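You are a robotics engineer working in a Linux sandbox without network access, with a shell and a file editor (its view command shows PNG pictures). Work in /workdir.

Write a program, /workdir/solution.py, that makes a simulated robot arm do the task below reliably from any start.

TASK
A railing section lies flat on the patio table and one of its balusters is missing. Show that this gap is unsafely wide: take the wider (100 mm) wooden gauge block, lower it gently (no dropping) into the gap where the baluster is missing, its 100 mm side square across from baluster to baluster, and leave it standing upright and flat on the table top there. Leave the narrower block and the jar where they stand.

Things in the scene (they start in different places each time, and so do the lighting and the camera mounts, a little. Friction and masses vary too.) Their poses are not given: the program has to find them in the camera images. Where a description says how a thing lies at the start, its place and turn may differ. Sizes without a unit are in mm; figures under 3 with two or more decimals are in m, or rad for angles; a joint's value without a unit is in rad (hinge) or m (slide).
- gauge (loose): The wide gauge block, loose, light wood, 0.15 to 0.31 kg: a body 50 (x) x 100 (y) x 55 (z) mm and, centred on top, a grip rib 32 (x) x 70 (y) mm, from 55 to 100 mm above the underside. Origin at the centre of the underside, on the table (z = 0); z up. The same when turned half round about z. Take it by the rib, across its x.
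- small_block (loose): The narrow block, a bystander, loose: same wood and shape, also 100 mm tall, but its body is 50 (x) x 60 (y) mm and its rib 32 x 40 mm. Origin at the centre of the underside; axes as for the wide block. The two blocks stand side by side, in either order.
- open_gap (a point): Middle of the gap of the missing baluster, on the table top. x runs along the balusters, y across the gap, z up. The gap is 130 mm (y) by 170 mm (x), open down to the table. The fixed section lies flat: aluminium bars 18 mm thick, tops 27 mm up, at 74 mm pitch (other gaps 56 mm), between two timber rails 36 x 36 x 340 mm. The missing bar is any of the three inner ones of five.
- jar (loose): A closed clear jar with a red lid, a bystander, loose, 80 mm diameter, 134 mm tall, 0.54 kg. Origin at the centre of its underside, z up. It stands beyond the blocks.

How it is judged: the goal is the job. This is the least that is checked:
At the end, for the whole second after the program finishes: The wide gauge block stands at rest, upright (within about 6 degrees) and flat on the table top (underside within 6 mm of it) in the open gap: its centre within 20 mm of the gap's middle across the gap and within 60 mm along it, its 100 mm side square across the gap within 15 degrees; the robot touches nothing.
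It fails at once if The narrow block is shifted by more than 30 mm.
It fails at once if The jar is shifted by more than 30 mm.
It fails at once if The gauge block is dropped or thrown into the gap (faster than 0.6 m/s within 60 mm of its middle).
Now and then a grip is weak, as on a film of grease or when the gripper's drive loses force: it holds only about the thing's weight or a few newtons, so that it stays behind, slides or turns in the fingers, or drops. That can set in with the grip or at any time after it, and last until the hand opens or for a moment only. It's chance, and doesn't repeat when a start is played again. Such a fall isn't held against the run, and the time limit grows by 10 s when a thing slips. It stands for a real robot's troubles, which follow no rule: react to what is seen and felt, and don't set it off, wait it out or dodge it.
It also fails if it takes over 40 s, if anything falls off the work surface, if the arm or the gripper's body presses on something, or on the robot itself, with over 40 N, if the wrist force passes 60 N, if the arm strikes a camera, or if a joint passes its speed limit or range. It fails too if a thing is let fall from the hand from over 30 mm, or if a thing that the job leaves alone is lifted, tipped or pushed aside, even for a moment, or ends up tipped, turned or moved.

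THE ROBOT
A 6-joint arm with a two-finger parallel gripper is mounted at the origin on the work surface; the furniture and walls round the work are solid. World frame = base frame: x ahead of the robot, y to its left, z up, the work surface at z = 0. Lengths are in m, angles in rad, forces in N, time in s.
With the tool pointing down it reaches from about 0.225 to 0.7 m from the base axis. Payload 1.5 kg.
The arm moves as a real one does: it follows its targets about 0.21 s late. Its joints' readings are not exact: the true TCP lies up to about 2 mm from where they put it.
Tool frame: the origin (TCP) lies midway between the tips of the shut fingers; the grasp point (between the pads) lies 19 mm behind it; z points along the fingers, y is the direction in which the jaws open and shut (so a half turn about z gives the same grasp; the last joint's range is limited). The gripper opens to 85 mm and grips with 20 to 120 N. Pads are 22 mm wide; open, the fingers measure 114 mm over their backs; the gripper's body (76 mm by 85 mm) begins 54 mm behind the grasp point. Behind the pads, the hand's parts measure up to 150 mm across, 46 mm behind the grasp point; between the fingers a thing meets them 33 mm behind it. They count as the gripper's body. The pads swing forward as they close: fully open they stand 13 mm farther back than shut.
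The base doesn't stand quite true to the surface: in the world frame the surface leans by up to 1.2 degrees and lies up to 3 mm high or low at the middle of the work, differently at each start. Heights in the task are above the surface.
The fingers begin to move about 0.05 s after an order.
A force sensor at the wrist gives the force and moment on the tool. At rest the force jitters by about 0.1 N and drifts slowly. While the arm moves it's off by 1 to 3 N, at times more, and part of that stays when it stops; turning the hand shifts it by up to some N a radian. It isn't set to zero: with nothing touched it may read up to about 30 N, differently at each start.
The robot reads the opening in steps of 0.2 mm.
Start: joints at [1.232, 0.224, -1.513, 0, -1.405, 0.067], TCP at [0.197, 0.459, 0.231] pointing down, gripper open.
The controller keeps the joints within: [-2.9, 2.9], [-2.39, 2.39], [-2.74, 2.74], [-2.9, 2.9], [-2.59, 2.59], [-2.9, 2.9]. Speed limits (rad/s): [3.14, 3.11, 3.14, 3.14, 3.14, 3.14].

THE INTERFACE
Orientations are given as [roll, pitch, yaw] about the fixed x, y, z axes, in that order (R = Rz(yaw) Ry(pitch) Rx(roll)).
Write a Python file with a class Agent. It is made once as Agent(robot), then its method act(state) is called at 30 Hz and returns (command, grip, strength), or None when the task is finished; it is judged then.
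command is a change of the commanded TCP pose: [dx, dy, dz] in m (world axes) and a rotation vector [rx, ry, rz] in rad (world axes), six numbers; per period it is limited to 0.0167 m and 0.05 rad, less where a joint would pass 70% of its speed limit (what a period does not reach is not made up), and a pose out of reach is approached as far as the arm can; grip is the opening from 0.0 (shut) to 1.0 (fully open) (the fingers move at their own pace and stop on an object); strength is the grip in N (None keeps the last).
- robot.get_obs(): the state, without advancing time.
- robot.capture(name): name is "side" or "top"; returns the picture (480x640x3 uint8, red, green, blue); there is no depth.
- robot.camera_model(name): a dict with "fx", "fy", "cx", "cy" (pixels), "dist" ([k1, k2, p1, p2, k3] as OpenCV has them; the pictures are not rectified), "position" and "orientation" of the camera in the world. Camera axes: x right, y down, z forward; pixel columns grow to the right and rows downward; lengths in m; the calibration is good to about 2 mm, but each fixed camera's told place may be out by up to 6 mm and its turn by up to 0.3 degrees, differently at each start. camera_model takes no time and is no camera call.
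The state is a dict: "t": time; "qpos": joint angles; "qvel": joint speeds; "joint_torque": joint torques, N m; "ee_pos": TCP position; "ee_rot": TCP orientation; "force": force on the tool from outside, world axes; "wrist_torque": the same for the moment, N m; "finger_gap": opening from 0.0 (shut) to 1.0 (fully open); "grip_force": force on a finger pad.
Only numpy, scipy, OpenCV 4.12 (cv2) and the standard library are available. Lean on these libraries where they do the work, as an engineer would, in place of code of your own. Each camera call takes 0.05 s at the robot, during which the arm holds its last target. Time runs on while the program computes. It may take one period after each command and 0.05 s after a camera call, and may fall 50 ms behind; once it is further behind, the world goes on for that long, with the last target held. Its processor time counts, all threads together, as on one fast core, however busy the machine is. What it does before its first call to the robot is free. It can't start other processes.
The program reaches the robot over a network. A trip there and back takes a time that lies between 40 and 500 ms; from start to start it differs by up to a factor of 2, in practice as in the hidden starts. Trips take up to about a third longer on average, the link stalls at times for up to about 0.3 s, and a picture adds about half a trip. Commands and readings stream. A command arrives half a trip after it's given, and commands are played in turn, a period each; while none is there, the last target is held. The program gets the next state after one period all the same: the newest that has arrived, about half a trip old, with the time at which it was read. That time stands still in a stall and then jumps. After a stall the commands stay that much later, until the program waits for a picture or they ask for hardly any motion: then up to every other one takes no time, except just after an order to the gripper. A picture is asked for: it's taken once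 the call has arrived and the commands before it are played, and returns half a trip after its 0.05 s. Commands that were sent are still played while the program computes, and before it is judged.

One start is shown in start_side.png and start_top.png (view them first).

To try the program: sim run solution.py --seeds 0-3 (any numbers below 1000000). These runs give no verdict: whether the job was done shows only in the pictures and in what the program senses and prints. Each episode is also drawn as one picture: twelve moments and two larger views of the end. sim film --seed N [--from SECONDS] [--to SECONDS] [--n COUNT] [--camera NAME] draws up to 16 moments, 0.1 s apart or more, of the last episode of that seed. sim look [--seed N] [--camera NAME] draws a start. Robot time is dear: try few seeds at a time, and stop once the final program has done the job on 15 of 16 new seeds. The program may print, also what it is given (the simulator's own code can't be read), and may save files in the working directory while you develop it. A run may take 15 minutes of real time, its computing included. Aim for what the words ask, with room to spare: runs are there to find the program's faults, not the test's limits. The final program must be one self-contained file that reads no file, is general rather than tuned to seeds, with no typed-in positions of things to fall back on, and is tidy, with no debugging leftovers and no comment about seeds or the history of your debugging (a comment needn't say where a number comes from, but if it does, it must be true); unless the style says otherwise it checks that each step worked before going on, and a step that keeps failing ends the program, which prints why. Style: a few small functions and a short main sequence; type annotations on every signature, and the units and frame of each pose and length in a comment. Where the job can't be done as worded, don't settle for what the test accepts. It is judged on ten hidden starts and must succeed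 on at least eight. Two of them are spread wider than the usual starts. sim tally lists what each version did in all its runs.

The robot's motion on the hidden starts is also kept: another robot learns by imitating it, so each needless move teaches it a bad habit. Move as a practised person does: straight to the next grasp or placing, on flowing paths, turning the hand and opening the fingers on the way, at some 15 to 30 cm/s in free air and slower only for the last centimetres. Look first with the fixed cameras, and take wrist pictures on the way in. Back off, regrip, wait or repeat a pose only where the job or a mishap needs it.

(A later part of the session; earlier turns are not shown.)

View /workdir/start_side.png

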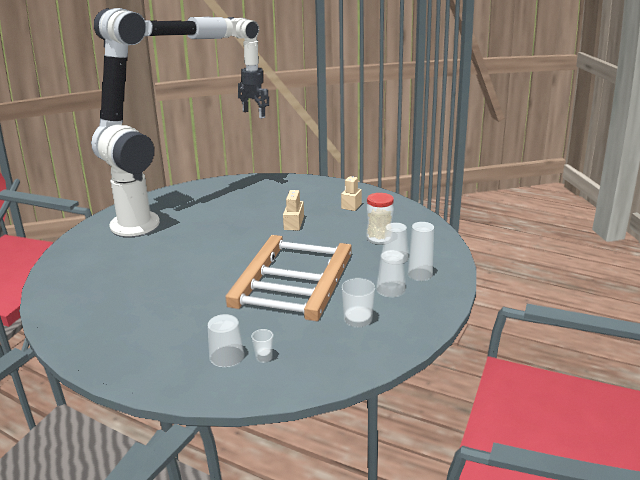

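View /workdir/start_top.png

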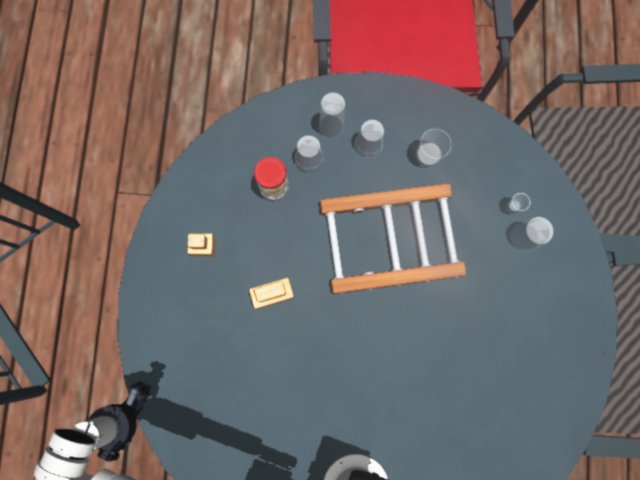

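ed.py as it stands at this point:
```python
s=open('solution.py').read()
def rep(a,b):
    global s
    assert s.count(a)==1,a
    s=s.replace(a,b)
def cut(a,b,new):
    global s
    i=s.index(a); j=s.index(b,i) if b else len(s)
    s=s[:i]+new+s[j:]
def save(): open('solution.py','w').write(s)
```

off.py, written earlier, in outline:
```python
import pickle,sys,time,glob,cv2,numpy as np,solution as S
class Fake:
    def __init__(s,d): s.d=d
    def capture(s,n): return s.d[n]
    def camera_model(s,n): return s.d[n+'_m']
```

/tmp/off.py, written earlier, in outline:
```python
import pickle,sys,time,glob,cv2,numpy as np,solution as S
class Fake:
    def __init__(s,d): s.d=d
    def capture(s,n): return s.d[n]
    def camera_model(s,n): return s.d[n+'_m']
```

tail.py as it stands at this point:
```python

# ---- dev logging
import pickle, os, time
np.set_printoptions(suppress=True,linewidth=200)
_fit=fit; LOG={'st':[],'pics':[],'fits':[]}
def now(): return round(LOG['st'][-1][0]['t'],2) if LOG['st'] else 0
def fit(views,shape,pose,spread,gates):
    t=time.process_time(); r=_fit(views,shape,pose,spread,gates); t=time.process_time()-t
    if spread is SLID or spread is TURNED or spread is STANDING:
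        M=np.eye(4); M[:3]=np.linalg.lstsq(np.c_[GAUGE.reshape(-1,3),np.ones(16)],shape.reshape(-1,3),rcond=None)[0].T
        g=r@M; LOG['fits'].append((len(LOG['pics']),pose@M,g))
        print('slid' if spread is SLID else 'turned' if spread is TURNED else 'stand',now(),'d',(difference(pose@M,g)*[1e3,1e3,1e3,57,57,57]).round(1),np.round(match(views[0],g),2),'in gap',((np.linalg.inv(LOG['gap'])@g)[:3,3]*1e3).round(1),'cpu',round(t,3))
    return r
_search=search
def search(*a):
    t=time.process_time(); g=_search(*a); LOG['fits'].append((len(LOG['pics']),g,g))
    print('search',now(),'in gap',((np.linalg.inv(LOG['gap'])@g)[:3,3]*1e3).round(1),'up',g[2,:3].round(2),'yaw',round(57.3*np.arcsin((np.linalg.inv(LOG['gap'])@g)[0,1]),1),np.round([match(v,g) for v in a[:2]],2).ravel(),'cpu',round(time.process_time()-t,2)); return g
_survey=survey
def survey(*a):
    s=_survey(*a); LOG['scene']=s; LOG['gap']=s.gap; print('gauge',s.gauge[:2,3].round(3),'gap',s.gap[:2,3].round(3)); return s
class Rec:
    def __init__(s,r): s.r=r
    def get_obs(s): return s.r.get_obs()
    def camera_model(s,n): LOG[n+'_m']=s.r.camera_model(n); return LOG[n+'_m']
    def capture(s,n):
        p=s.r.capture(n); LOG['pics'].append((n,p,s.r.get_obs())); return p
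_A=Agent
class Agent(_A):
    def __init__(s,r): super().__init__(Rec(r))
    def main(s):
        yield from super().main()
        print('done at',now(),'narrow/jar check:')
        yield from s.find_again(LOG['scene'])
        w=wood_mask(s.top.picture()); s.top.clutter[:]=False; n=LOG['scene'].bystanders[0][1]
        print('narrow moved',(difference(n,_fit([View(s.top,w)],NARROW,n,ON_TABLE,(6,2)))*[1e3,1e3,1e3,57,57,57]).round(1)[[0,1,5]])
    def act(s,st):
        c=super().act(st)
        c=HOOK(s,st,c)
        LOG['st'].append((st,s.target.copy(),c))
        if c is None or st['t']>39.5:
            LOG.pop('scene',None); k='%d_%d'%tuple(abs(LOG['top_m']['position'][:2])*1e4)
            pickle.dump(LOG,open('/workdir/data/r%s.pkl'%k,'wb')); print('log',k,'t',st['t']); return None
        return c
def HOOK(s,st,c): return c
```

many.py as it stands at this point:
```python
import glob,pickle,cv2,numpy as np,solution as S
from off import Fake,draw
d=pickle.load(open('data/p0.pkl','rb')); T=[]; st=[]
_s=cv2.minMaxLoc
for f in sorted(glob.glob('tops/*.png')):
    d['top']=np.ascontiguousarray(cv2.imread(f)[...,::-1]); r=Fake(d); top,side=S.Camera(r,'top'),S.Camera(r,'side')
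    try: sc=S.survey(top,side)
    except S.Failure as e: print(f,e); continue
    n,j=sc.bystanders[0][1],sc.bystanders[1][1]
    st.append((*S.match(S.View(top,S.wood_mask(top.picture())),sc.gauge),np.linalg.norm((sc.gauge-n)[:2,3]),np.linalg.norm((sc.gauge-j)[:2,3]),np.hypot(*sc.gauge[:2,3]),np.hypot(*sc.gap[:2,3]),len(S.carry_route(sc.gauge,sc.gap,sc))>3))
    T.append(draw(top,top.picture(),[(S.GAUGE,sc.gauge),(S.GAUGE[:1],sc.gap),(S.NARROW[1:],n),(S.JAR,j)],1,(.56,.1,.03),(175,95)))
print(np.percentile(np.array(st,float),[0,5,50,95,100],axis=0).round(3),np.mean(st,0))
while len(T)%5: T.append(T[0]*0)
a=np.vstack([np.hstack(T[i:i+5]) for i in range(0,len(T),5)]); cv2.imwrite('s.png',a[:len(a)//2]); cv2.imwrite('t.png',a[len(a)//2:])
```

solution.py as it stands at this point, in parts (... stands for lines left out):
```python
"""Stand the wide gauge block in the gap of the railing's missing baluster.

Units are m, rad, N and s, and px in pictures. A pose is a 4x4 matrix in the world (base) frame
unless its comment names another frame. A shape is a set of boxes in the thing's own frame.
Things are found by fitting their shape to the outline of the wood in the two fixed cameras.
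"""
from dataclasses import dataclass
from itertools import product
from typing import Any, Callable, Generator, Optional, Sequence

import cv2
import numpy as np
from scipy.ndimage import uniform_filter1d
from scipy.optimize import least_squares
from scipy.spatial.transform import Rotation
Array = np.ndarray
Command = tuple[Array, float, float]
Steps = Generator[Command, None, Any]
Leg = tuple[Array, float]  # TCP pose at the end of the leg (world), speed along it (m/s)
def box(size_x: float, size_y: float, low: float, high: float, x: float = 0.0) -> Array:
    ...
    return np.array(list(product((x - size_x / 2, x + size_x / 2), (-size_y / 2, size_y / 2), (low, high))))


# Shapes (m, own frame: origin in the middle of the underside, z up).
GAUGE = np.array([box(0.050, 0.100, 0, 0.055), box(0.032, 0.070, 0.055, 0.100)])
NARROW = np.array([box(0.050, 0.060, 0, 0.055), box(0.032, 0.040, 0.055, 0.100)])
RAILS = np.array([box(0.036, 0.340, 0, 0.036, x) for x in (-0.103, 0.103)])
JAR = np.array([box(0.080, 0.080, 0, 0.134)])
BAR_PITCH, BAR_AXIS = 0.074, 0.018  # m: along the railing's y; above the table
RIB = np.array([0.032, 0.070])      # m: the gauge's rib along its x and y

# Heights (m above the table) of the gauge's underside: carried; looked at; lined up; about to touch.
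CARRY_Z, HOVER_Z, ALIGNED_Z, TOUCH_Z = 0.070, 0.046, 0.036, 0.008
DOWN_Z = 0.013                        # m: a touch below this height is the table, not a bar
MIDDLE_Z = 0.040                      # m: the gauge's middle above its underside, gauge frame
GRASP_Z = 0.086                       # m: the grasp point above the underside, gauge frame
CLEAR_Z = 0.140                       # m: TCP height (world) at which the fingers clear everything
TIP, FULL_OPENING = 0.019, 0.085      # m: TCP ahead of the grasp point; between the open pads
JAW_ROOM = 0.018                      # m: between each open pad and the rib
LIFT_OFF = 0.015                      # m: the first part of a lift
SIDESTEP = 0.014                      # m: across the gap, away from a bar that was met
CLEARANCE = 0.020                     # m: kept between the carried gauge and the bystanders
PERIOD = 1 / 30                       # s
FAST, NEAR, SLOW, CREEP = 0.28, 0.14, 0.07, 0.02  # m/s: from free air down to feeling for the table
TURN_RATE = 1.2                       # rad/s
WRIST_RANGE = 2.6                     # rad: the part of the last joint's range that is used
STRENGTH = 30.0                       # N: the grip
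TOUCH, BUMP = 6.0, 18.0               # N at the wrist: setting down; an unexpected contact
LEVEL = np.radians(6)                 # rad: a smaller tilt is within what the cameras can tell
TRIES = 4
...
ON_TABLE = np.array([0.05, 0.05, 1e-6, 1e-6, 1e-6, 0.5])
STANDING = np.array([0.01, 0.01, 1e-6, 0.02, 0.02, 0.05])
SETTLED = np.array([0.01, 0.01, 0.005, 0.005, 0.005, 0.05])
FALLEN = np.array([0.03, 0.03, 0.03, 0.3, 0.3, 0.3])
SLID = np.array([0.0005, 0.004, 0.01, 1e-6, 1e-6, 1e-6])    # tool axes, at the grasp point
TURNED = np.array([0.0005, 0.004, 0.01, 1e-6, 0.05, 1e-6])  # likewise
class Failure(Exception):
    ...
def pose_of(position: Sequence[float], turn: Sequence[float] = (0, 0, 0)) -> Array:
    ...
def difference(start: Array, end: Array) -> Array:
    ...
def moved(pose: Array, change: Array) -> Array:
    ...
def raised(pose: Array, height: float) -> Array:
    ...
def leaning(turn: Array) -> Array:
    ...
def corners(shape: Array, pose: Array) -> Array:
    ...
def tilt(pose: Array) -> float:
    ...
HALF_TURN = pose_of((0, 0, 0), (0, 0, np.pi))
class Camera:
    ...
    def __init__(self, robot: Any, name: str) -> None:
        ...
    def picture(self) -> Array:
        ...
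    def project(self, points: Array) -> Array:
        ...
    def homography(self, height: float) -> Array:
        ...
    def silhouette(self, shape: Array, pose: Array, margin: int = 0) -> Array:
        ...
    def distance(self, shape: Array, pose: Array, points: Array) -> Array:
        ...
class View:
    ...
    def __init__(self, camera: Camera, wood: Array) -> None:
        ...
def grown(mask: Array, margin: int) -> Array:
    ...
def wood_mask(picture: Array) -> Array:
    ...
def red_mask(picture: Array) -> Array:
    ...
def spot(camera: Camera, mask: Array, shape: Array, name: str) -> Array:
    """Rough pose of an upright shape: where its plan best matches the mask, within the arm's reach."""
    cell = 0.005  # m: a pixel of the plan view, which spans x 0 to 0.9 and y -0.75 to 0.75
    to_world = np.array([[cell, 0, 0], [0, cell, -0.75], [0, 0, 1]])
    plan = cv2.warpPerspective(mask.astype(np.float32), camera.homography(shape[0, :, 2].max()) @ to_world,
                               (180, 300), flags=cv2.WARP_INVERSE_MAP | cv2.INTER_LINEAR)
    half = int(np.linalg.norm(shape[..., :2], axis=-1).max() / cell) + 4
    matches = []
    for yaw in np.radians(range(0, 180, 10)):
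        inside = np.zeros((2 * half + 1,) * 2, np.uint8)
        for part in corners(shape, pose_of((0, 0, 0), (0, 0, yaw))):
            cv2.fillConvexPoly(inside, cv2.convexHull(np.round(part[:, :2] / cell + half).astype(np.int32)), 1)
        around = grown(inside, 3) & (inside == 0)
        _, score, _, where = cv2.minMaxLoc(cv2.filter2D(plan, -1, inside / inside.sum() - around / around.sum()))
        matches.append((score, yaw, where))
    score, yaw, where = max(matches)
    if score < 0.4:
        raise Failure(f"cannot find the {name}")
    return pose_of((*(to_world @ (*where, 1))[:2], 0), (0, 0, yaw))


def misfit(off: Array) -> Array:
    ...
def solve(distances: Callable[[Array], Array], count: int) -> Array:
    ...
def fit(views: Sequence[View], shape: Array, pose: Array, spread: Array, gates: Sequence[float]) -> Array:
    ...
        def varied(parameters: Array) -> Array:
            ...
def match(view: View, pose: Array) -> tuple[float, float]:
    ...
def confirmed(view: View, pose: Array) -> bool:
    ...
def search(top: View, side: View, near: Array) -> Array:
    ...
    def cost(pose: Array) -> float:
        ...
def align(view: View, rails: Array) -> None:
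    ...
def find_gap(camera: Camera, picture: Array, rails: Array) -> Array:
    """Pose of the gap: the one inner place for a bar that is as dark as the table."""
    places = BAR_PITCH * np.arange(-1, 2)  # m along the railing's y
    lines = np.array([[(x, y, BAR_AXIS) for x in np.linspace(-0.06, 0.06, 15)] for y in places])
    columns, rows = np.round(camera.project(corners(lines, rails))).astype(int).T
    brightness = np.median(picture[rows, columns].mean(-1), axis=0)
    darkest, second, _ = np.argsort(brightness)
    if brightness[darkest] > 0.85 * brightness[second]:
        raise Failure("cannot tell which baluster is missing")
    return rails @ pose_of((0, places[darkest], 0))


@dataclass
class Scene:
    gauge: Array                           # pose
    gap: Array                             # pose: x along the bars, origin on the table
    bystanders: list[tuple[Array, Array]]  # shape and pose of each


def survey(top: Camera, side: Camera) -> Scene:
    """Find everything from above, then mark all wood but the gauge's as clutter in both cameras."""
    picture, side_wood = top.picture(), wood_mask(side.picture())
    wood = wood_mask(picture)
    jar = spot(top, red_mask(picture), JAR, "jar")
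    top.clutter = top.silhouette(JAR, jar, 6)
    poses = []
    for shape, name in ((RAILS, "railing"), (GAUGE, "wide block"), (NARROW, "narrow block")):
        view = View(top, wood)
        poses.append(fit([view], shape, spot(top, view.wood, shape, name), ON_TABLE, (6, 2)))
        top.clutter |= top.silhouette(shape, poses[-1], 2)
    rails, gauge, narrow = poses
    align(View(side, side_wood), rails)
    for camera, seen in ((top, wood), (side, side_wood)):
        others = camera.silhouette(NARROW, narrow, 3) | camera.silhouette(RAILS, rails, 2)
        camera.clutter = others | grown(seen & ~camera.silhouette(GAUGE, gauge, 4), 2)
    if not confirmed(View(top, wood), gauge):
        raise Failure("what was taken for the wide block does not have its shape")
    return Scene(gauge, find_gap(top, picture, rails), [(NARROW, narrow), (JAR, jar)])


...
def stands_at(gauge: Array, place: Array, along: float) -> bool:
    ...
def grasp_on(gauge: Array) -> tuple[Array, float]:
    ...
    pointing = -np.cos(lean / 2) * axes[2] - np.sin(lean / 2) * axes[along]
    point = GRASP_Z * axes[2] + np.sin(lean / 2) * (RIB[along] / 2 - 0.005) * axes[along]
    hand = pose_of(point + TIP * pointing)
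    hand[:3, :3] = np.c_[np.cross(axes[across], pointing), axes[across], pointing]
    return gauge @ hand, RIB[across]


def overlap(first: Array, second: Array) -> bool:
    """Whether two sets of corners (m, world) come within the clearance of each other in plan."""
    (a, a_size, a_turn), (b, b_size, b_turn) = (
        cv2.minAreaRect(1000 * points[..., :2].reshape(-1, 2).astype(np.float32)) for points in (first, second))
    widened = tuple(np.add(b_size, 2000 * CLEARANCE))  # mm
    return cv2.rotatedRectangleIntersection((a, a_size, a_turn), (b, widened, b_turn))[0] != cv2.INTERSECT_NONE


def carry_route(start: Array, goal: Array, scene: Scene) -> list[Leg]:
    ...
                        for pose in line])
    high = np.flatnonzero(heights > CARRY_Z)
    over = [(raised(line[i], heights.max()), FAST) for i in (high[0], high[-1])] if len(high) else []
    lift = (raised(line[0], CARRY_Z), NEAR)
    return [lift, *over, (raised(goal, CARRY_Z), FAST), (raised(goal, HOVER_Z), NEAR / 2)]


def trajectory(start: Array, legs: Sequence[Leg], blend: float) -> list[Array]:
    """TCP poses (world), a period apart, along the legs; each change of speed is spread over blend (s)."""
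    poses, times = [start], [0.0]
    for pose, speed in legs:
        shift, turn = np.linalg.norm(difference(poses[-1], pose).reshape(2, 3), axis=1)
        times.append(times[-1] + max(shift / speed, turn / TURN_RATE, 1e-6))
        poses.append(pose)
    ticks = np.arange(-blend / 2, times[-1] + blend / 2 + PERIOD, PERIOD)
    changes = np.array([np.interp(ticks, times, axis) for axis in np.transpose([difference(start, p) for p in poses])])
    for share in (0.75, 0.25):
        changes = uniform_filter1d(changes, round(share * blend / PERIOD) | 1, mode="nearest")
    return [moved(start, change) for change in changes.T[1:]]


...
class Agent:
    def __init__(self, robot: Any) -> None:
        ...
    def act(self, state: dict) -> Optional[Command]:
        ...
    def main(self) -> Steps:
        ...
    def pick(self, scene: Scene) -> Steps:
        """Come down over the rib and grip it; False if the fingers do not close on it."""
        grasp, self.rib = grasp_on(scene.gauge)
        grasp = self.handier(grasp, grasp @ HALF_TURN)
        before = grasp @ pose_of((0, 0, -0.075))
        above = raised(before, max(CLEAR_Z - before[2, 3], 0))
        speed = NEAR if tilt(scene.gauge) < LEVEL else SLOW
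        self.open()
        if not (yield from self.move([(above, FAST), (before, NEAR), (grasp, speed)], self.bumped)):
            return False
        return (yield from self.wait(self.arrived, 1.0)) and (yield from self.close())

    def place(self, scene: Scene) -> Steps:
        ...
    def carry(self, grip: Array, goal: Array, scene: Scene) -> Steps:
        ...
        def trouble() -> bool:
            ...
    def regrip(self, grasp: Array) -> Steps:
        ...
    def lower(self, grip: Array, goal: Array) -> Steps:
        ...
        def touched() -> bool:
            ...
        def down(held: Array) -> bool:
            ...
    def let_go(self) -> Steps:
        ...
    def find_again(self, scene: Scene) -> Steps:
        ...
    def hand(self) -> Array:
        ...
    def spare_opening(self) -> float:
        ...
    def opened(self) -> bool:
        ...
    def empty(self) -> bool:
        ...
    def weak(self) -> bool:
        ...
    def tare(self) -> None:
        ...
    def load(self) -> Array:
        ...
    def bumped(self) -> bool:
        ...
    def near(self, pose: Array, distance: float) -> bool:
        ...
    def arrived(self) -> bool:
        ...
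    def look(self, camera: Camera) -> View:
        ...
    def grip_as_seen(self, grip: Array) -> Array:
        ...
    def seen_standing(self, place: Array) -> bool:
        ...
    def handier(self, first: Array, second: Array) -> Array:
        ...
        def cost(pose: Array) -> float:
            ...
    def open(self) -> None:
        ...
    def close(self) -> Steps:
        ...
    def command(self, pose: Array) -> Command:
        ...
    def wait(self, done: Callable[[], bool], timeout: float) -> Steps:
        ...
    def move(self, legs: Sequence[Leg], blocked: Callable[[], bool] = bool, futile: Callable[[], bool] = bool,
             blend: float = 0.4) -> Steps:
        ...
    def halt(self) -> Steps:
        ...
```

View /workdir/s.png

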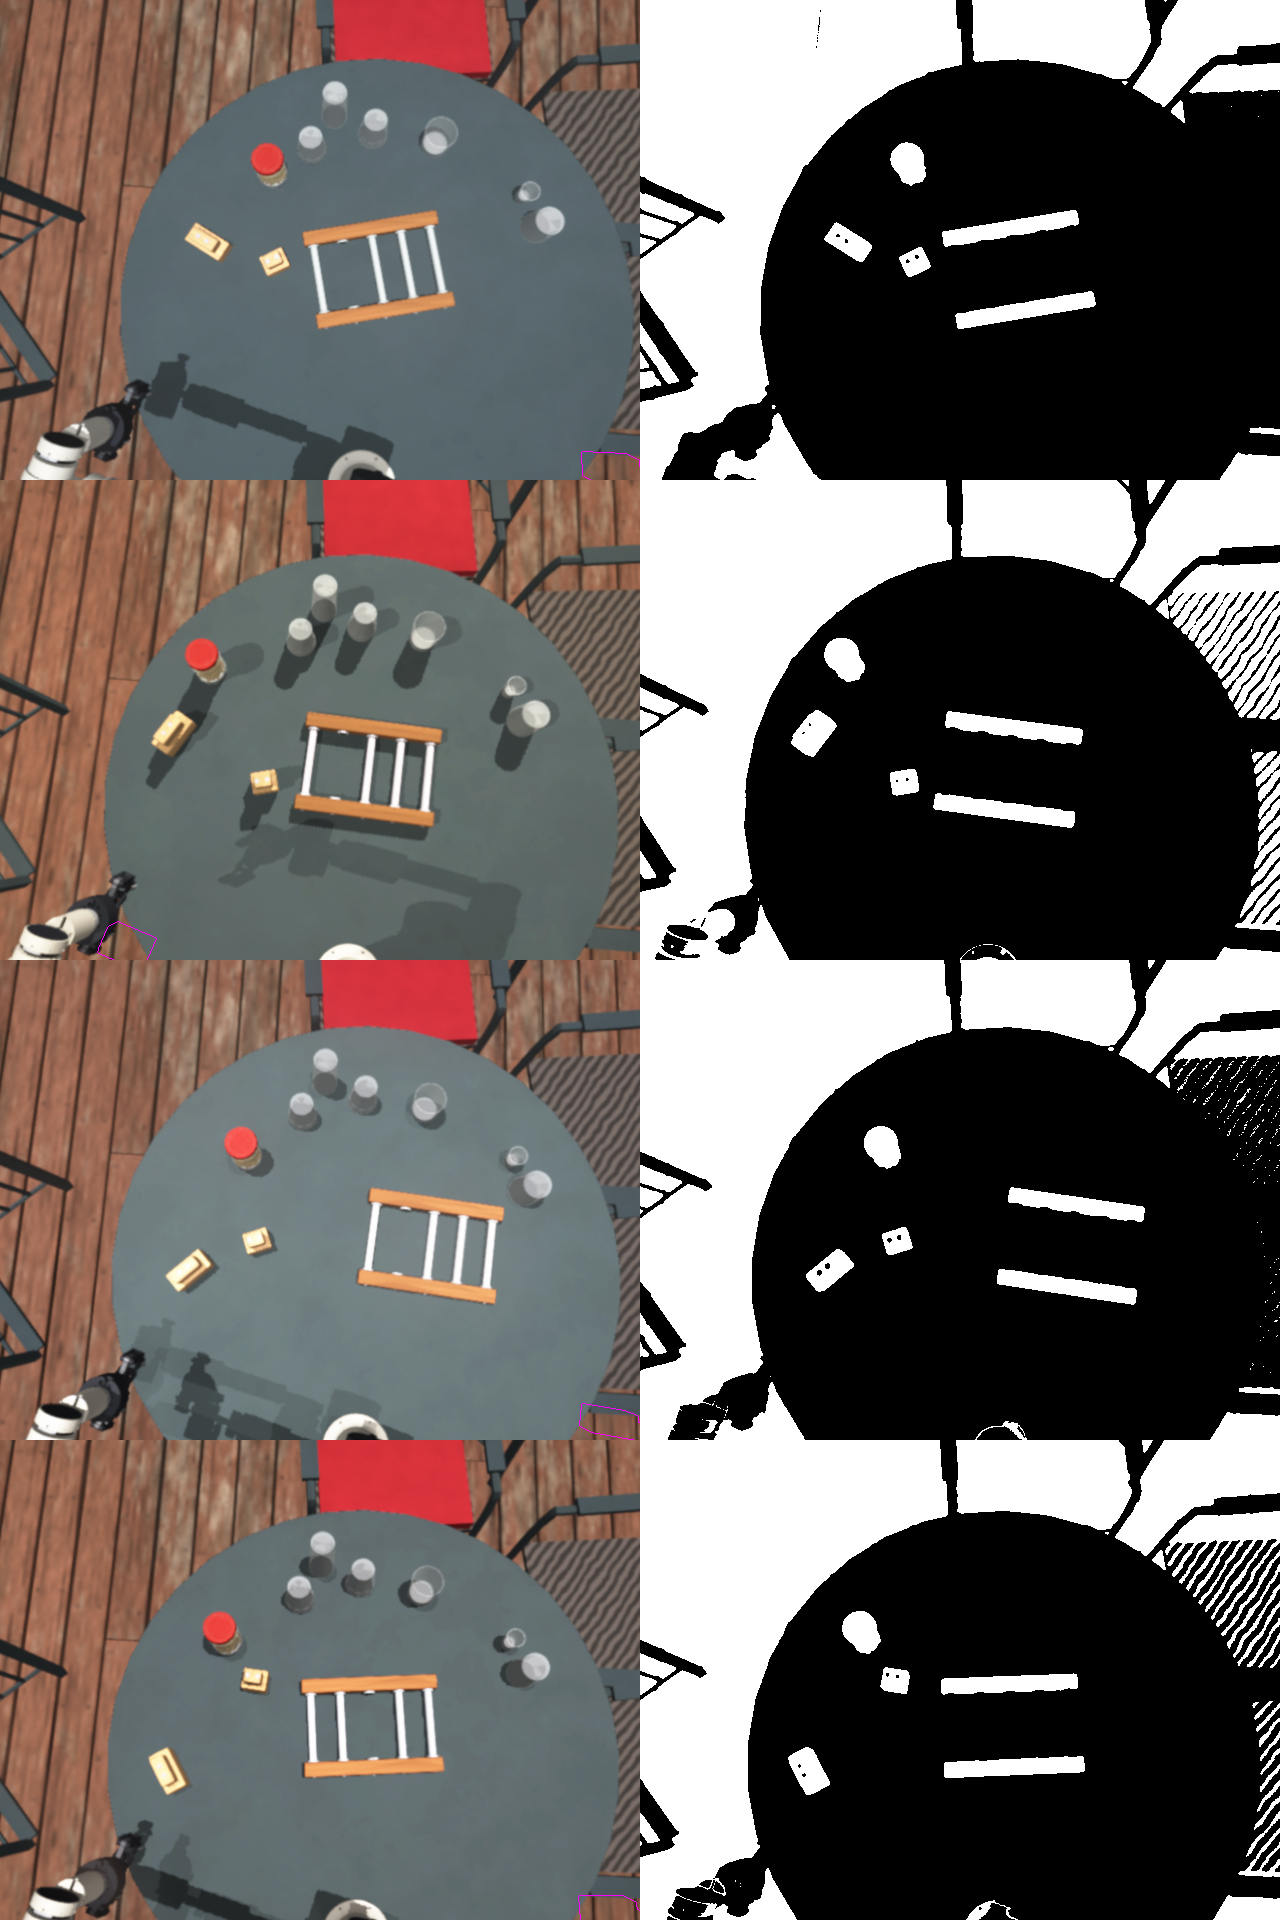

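```bash
cd /workdir; python3 - <<'E'
from ed import *
cut("    cell = 0.005","    half = int",'''    cell = 0.005  # m: a pixel of the plan view, which spans x 0.15 to 0.9 and y -0.7 to 0.7 (world)
    to_world = np.array([[cell, 0, 0.15], [0, cell, -0.7], [0, 0, 1]])
    plan = cv2.warpPerspective(mask.astype(np.float32), camera.homography(shape[0, :, 2].max()) @ to_world,
                               (150, 280), flags=cv2.WARP_INVERSE_MAP | cv2.INTER_LINEAR, borderValue=1)
    plan[[0, -1]] = plan[:, [0, -1]] = 1  # what runs out of the view must not pass for a thing on its own
''')
rep("        _, score, _, where = cv2.minMaxLoc(cv2.filter2D(plan, -1, inside / inside.sum() - around / around.sum()))\n",
"""        template = inside / inside.sum() - around / around.sum()
        _, score, _, where = cv2.minMaxLoc(cv2.filter2D(plan, -1, template, borderType=cv2.BORDER_REPLICATE))
""")
rep("where its plan best matches the mask, within the arm's reach.","where, ahead of the robot, its plan best matches the mask.")
rep("JAR = np.array([box(0.080, 0.080, 0, 0.134)])","JAR = np.array([[(0.04 * np.cos(a), 0.04 * np.sin(a), z) for a in np.radians(range(0, 360, 20)) for z in (0, 0.134)]])\nKNUCKLES = box(0.040, 0.150, -0.07, -0.06)  # m, tool frame: the widest part of the hand")
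rep("A shape is a set of boxes in the thing's own frame.","A shape lists the corners of a thing's convex parts.")
cut("def overlap","def trajectory",'''def clearance(first: Array, second: Array) -> float:
    """Distance (m) in plan between two sets of corners (m, world); negative where one reaches into the other."""
    hulls = [cv2.convexHull(1000 * points[..., :2].reshape(-1, 2).astype(np.float32)) for points in (first, second)]
    return min(-cv2.pointPolygonTest(hull, point.tolist(), True)
               for hull, other in (hulls, hulls[::-1]) for point in other[:, 0]) / 1000


def jar_offset(grasp: Array, jar: Array) -> Array:
    """Shift (m, world) of a grasp that shares the room between the knuckles and the jar with the open jaws."""
    lacking = JAW_ROOM - clearance(corners(KNUCKLES, grasp), corners(JAR, jar))
    away = np.sign(grasp[:3, 1] @ (grasp - jar)[:3, 3]) * grasp[:3, 1]
    return away * np.clip(lacking, 0, JAW_ROOM) / 2


def carry_route(start: Array, goal: Array, scene: Scene) -> list[Leg]:
    """Gauge poses (world) and speeds: up, straight across, no higher than things on the way need, and down."""
    line = [moved(start, share * difference(start, goal)) for share in np.linspace(0, 1, 25)]
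    line = [raised(pose, -corners(GAUGE, pose)[..., 2].min()) for pose in line]  # on the table
    heights = np.zeros(len(line))
    for shape, place in ((NARROW, scene.narrow), (JAR, scene.jar)):
        room = np.array([clearance(corners(GAUGE, pose), corners(shape, place)) for pose in line])
        tight = room < np.clip(room[0] - 0.002, CLEARANCE / 2, CLEARANCE)  # moving off from close by is fine
        heights = np.maximum(heights, tight * (shape[..., 2].max() + CLEARANCE))
    high = np.flatnonzero(heights)
    over = [(raised(line[i], heights.max()), FAST) for i in (high[0], high[-1])] if len(high) else []
    return [(raised(line[0], CARRY_Z), NEAR), *over, (raised(goal, CARRY_Z), FAST), (raised(goal, HOVER_Z), SLOW)]


''')
cut("    gauge: Array                           # pose","def survey",'''    """Poses (world) of the things; the gap's x runs along the bars."""
    gauge: Array
    gap: Array
    narrow: Array
    jar: Array


''')
rep("[(NARROW, narrow), (JAR, jar)])","narrow, jar)")
rep('''        grasp = self.handier(grasp, grasp @ HALF_TURN)
''','''        offset = pose_of(jar_offset(grasp, scene.jar))
        grasp, scene.gauge = offset @ grasp, offset @ scene.gauge  # the closing fingers draw the gauge along
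        grasp = self.handier(grasp, grasp @ HALF_TURN)
''')
save()
E
sed -i 's/bystanders\[0\]\[1\]/narrow/g; s/bystanders\[1\]\[1\]/jar/g' tail.py many.py syn.py
for s in $(seq 180 259); do f=$(sim look --seed $s --camera top | cut -d' ' -f2); mv $f tops/$s.png; done
cat > many.py <<'E'
import glob,pickle,time,cv2,numpy as np,solution as S
from off import Fake,draw
np.set_printoptions(suppress=True,linewidth=200)
d=pickle.load(open('data/p0.pkl','rb')); T=[]; st=[]; ids=[]
_sp=S.spot; sc_=[]
_m=cv2.minMaxLoc
def mm(a): r=_m(a); sc_.append(r[1]); return r
cv2.minMaxLoc=mm
for f in sorted(glob.glob('tops/*.png')):
    sc_.clear()
    d['top']=np.ascontiguousarray(cv2.imread(f)[...,::-1]); r=Fake(d); top,side=S.Camera(r,'top'),S.Camera(r,'side')
    try: sc=S.survey(top,side)
    except S.Failure as e: print(f,e); continue
    n,j=sc.narrow,sc.jar; p=top.picture(); w=cv2.medianBlur(p,21).astype(int); w=(w[...,0]-w[...,2])[170:400,170:520]
    free=~S.grown(top.silhouette(np.array([S.box(.27,.6,0,.036)]),sc.gap)|top.silhouette(S.GAUGE,sc.gauge)|top.silhouette(S.NARROW,n)|top.silhouette(S.JAR,j),6)[170:400,170:520]
    t=time.process_time(); route=S.carry_route(sc.gauge,min(sc.gap,sc.gap@S.HALF_TURN,key=lambda g:np.linalg.norm(S.difference(g,sc.gauge)[3:])),sc); t=time.process_time()-t
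    g=S.grasp_on(sc.gauge)[0]
    st.append((*S.match(S.View(top,S.wood_mask(p)),sc.gauge),np.linalg.norm((sc.gauge-n)[:2,3]),S.clearance(S.corners(S.KNUCKLES,g),S.corners(S.JAR,j)),np.hypot(*sc.gauge[:2,3]),np.hypot(*sc.gap[:2,3]),max(r[0][2,3] for r in route),t,w[free].max(),*np.reshape(sc_,(4,-1)).max(1))); ids.append(int(f[5:8]))
    T.append(draw(top,p,[(S.GAUGE,sc.gauge),(S.GAUGE[:1],sc.gap),(S.NARROW[1:],n),(S.JAR,j)],1,(.56,.14,.03),(175,95)))
st=np.array(st,float); ids=np.array(ids)
print('cover spill dnarrow knuckle r_gauge r_gap height cpu warm scores'); print(np.percentile(st,[0,5,50,95,100],axis=0).round(3))
for i,sg in ((0,1),(2,1),(3,1),(4,-1),(5,-1),(6,-1),(8,-1)): o=np.argsort(sg*st[:,i])[:5]; print(i,ids[o],st[o,i].round(3))
a=np.vstack([np.hstack(T[i:i+5]) for i in range(80,160,5)]); cv2.imwrite('s.png',a[:len(a)//2]); cv2.imwrite('t.png',a[len(a)//2:])
E
python3 many.py
```

View /workdir/s.png

View /workdir/t.png

```text
cover spill dnarrow knuckle r_gauge r_gap height cpu warm scores
[[  0.848   0.      0.09   -0.006   0.444   0.429   0.07    0.003 -15.      0.771   0.567   0.631   0.75 ]
 [  0.882   0.      0.11    0.044   0.505   0.48    0.07    0.003  -9.      0.788   0.604   0.717   0.787]
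 [  0.939   0.      0.169   0.167   0.613   0.56    0.07    0.003   5.      0.814   0.764   0.835   0.838]
 [  0.977   0.      0.294   0.284   0.717   0.656   0.12    0.003  36.1     0.85    0.885   0.895   0.895]
 [  0.986   0.      0.342   0.353   0.75    0.695   0.12    0.003  59.      0.861   0.918   0.932   0.934]]
0 [243 182 113 242 115] [0.848 0.863 0.876 0.88  0.88 ]
2 [124 188 117 206 246] [0.09  0.094 0.098 0.098 0.101]
3 [103 126 118 251 222] [-0.006  0.017  0.027  0.028  0.034]
4 [155 141 226 126 190] [0.75  0.738 0.731 0.727 0.726]
5 [198 130 125 258 256] [0.695 0.695 0.684 0.674 0.669]
6 [154 141 220 257 106] [0.12 0.12 0.12 0.12 0.12]
8 [124 194 223 259 112] [59. 47. 46. 44. 41.]
```

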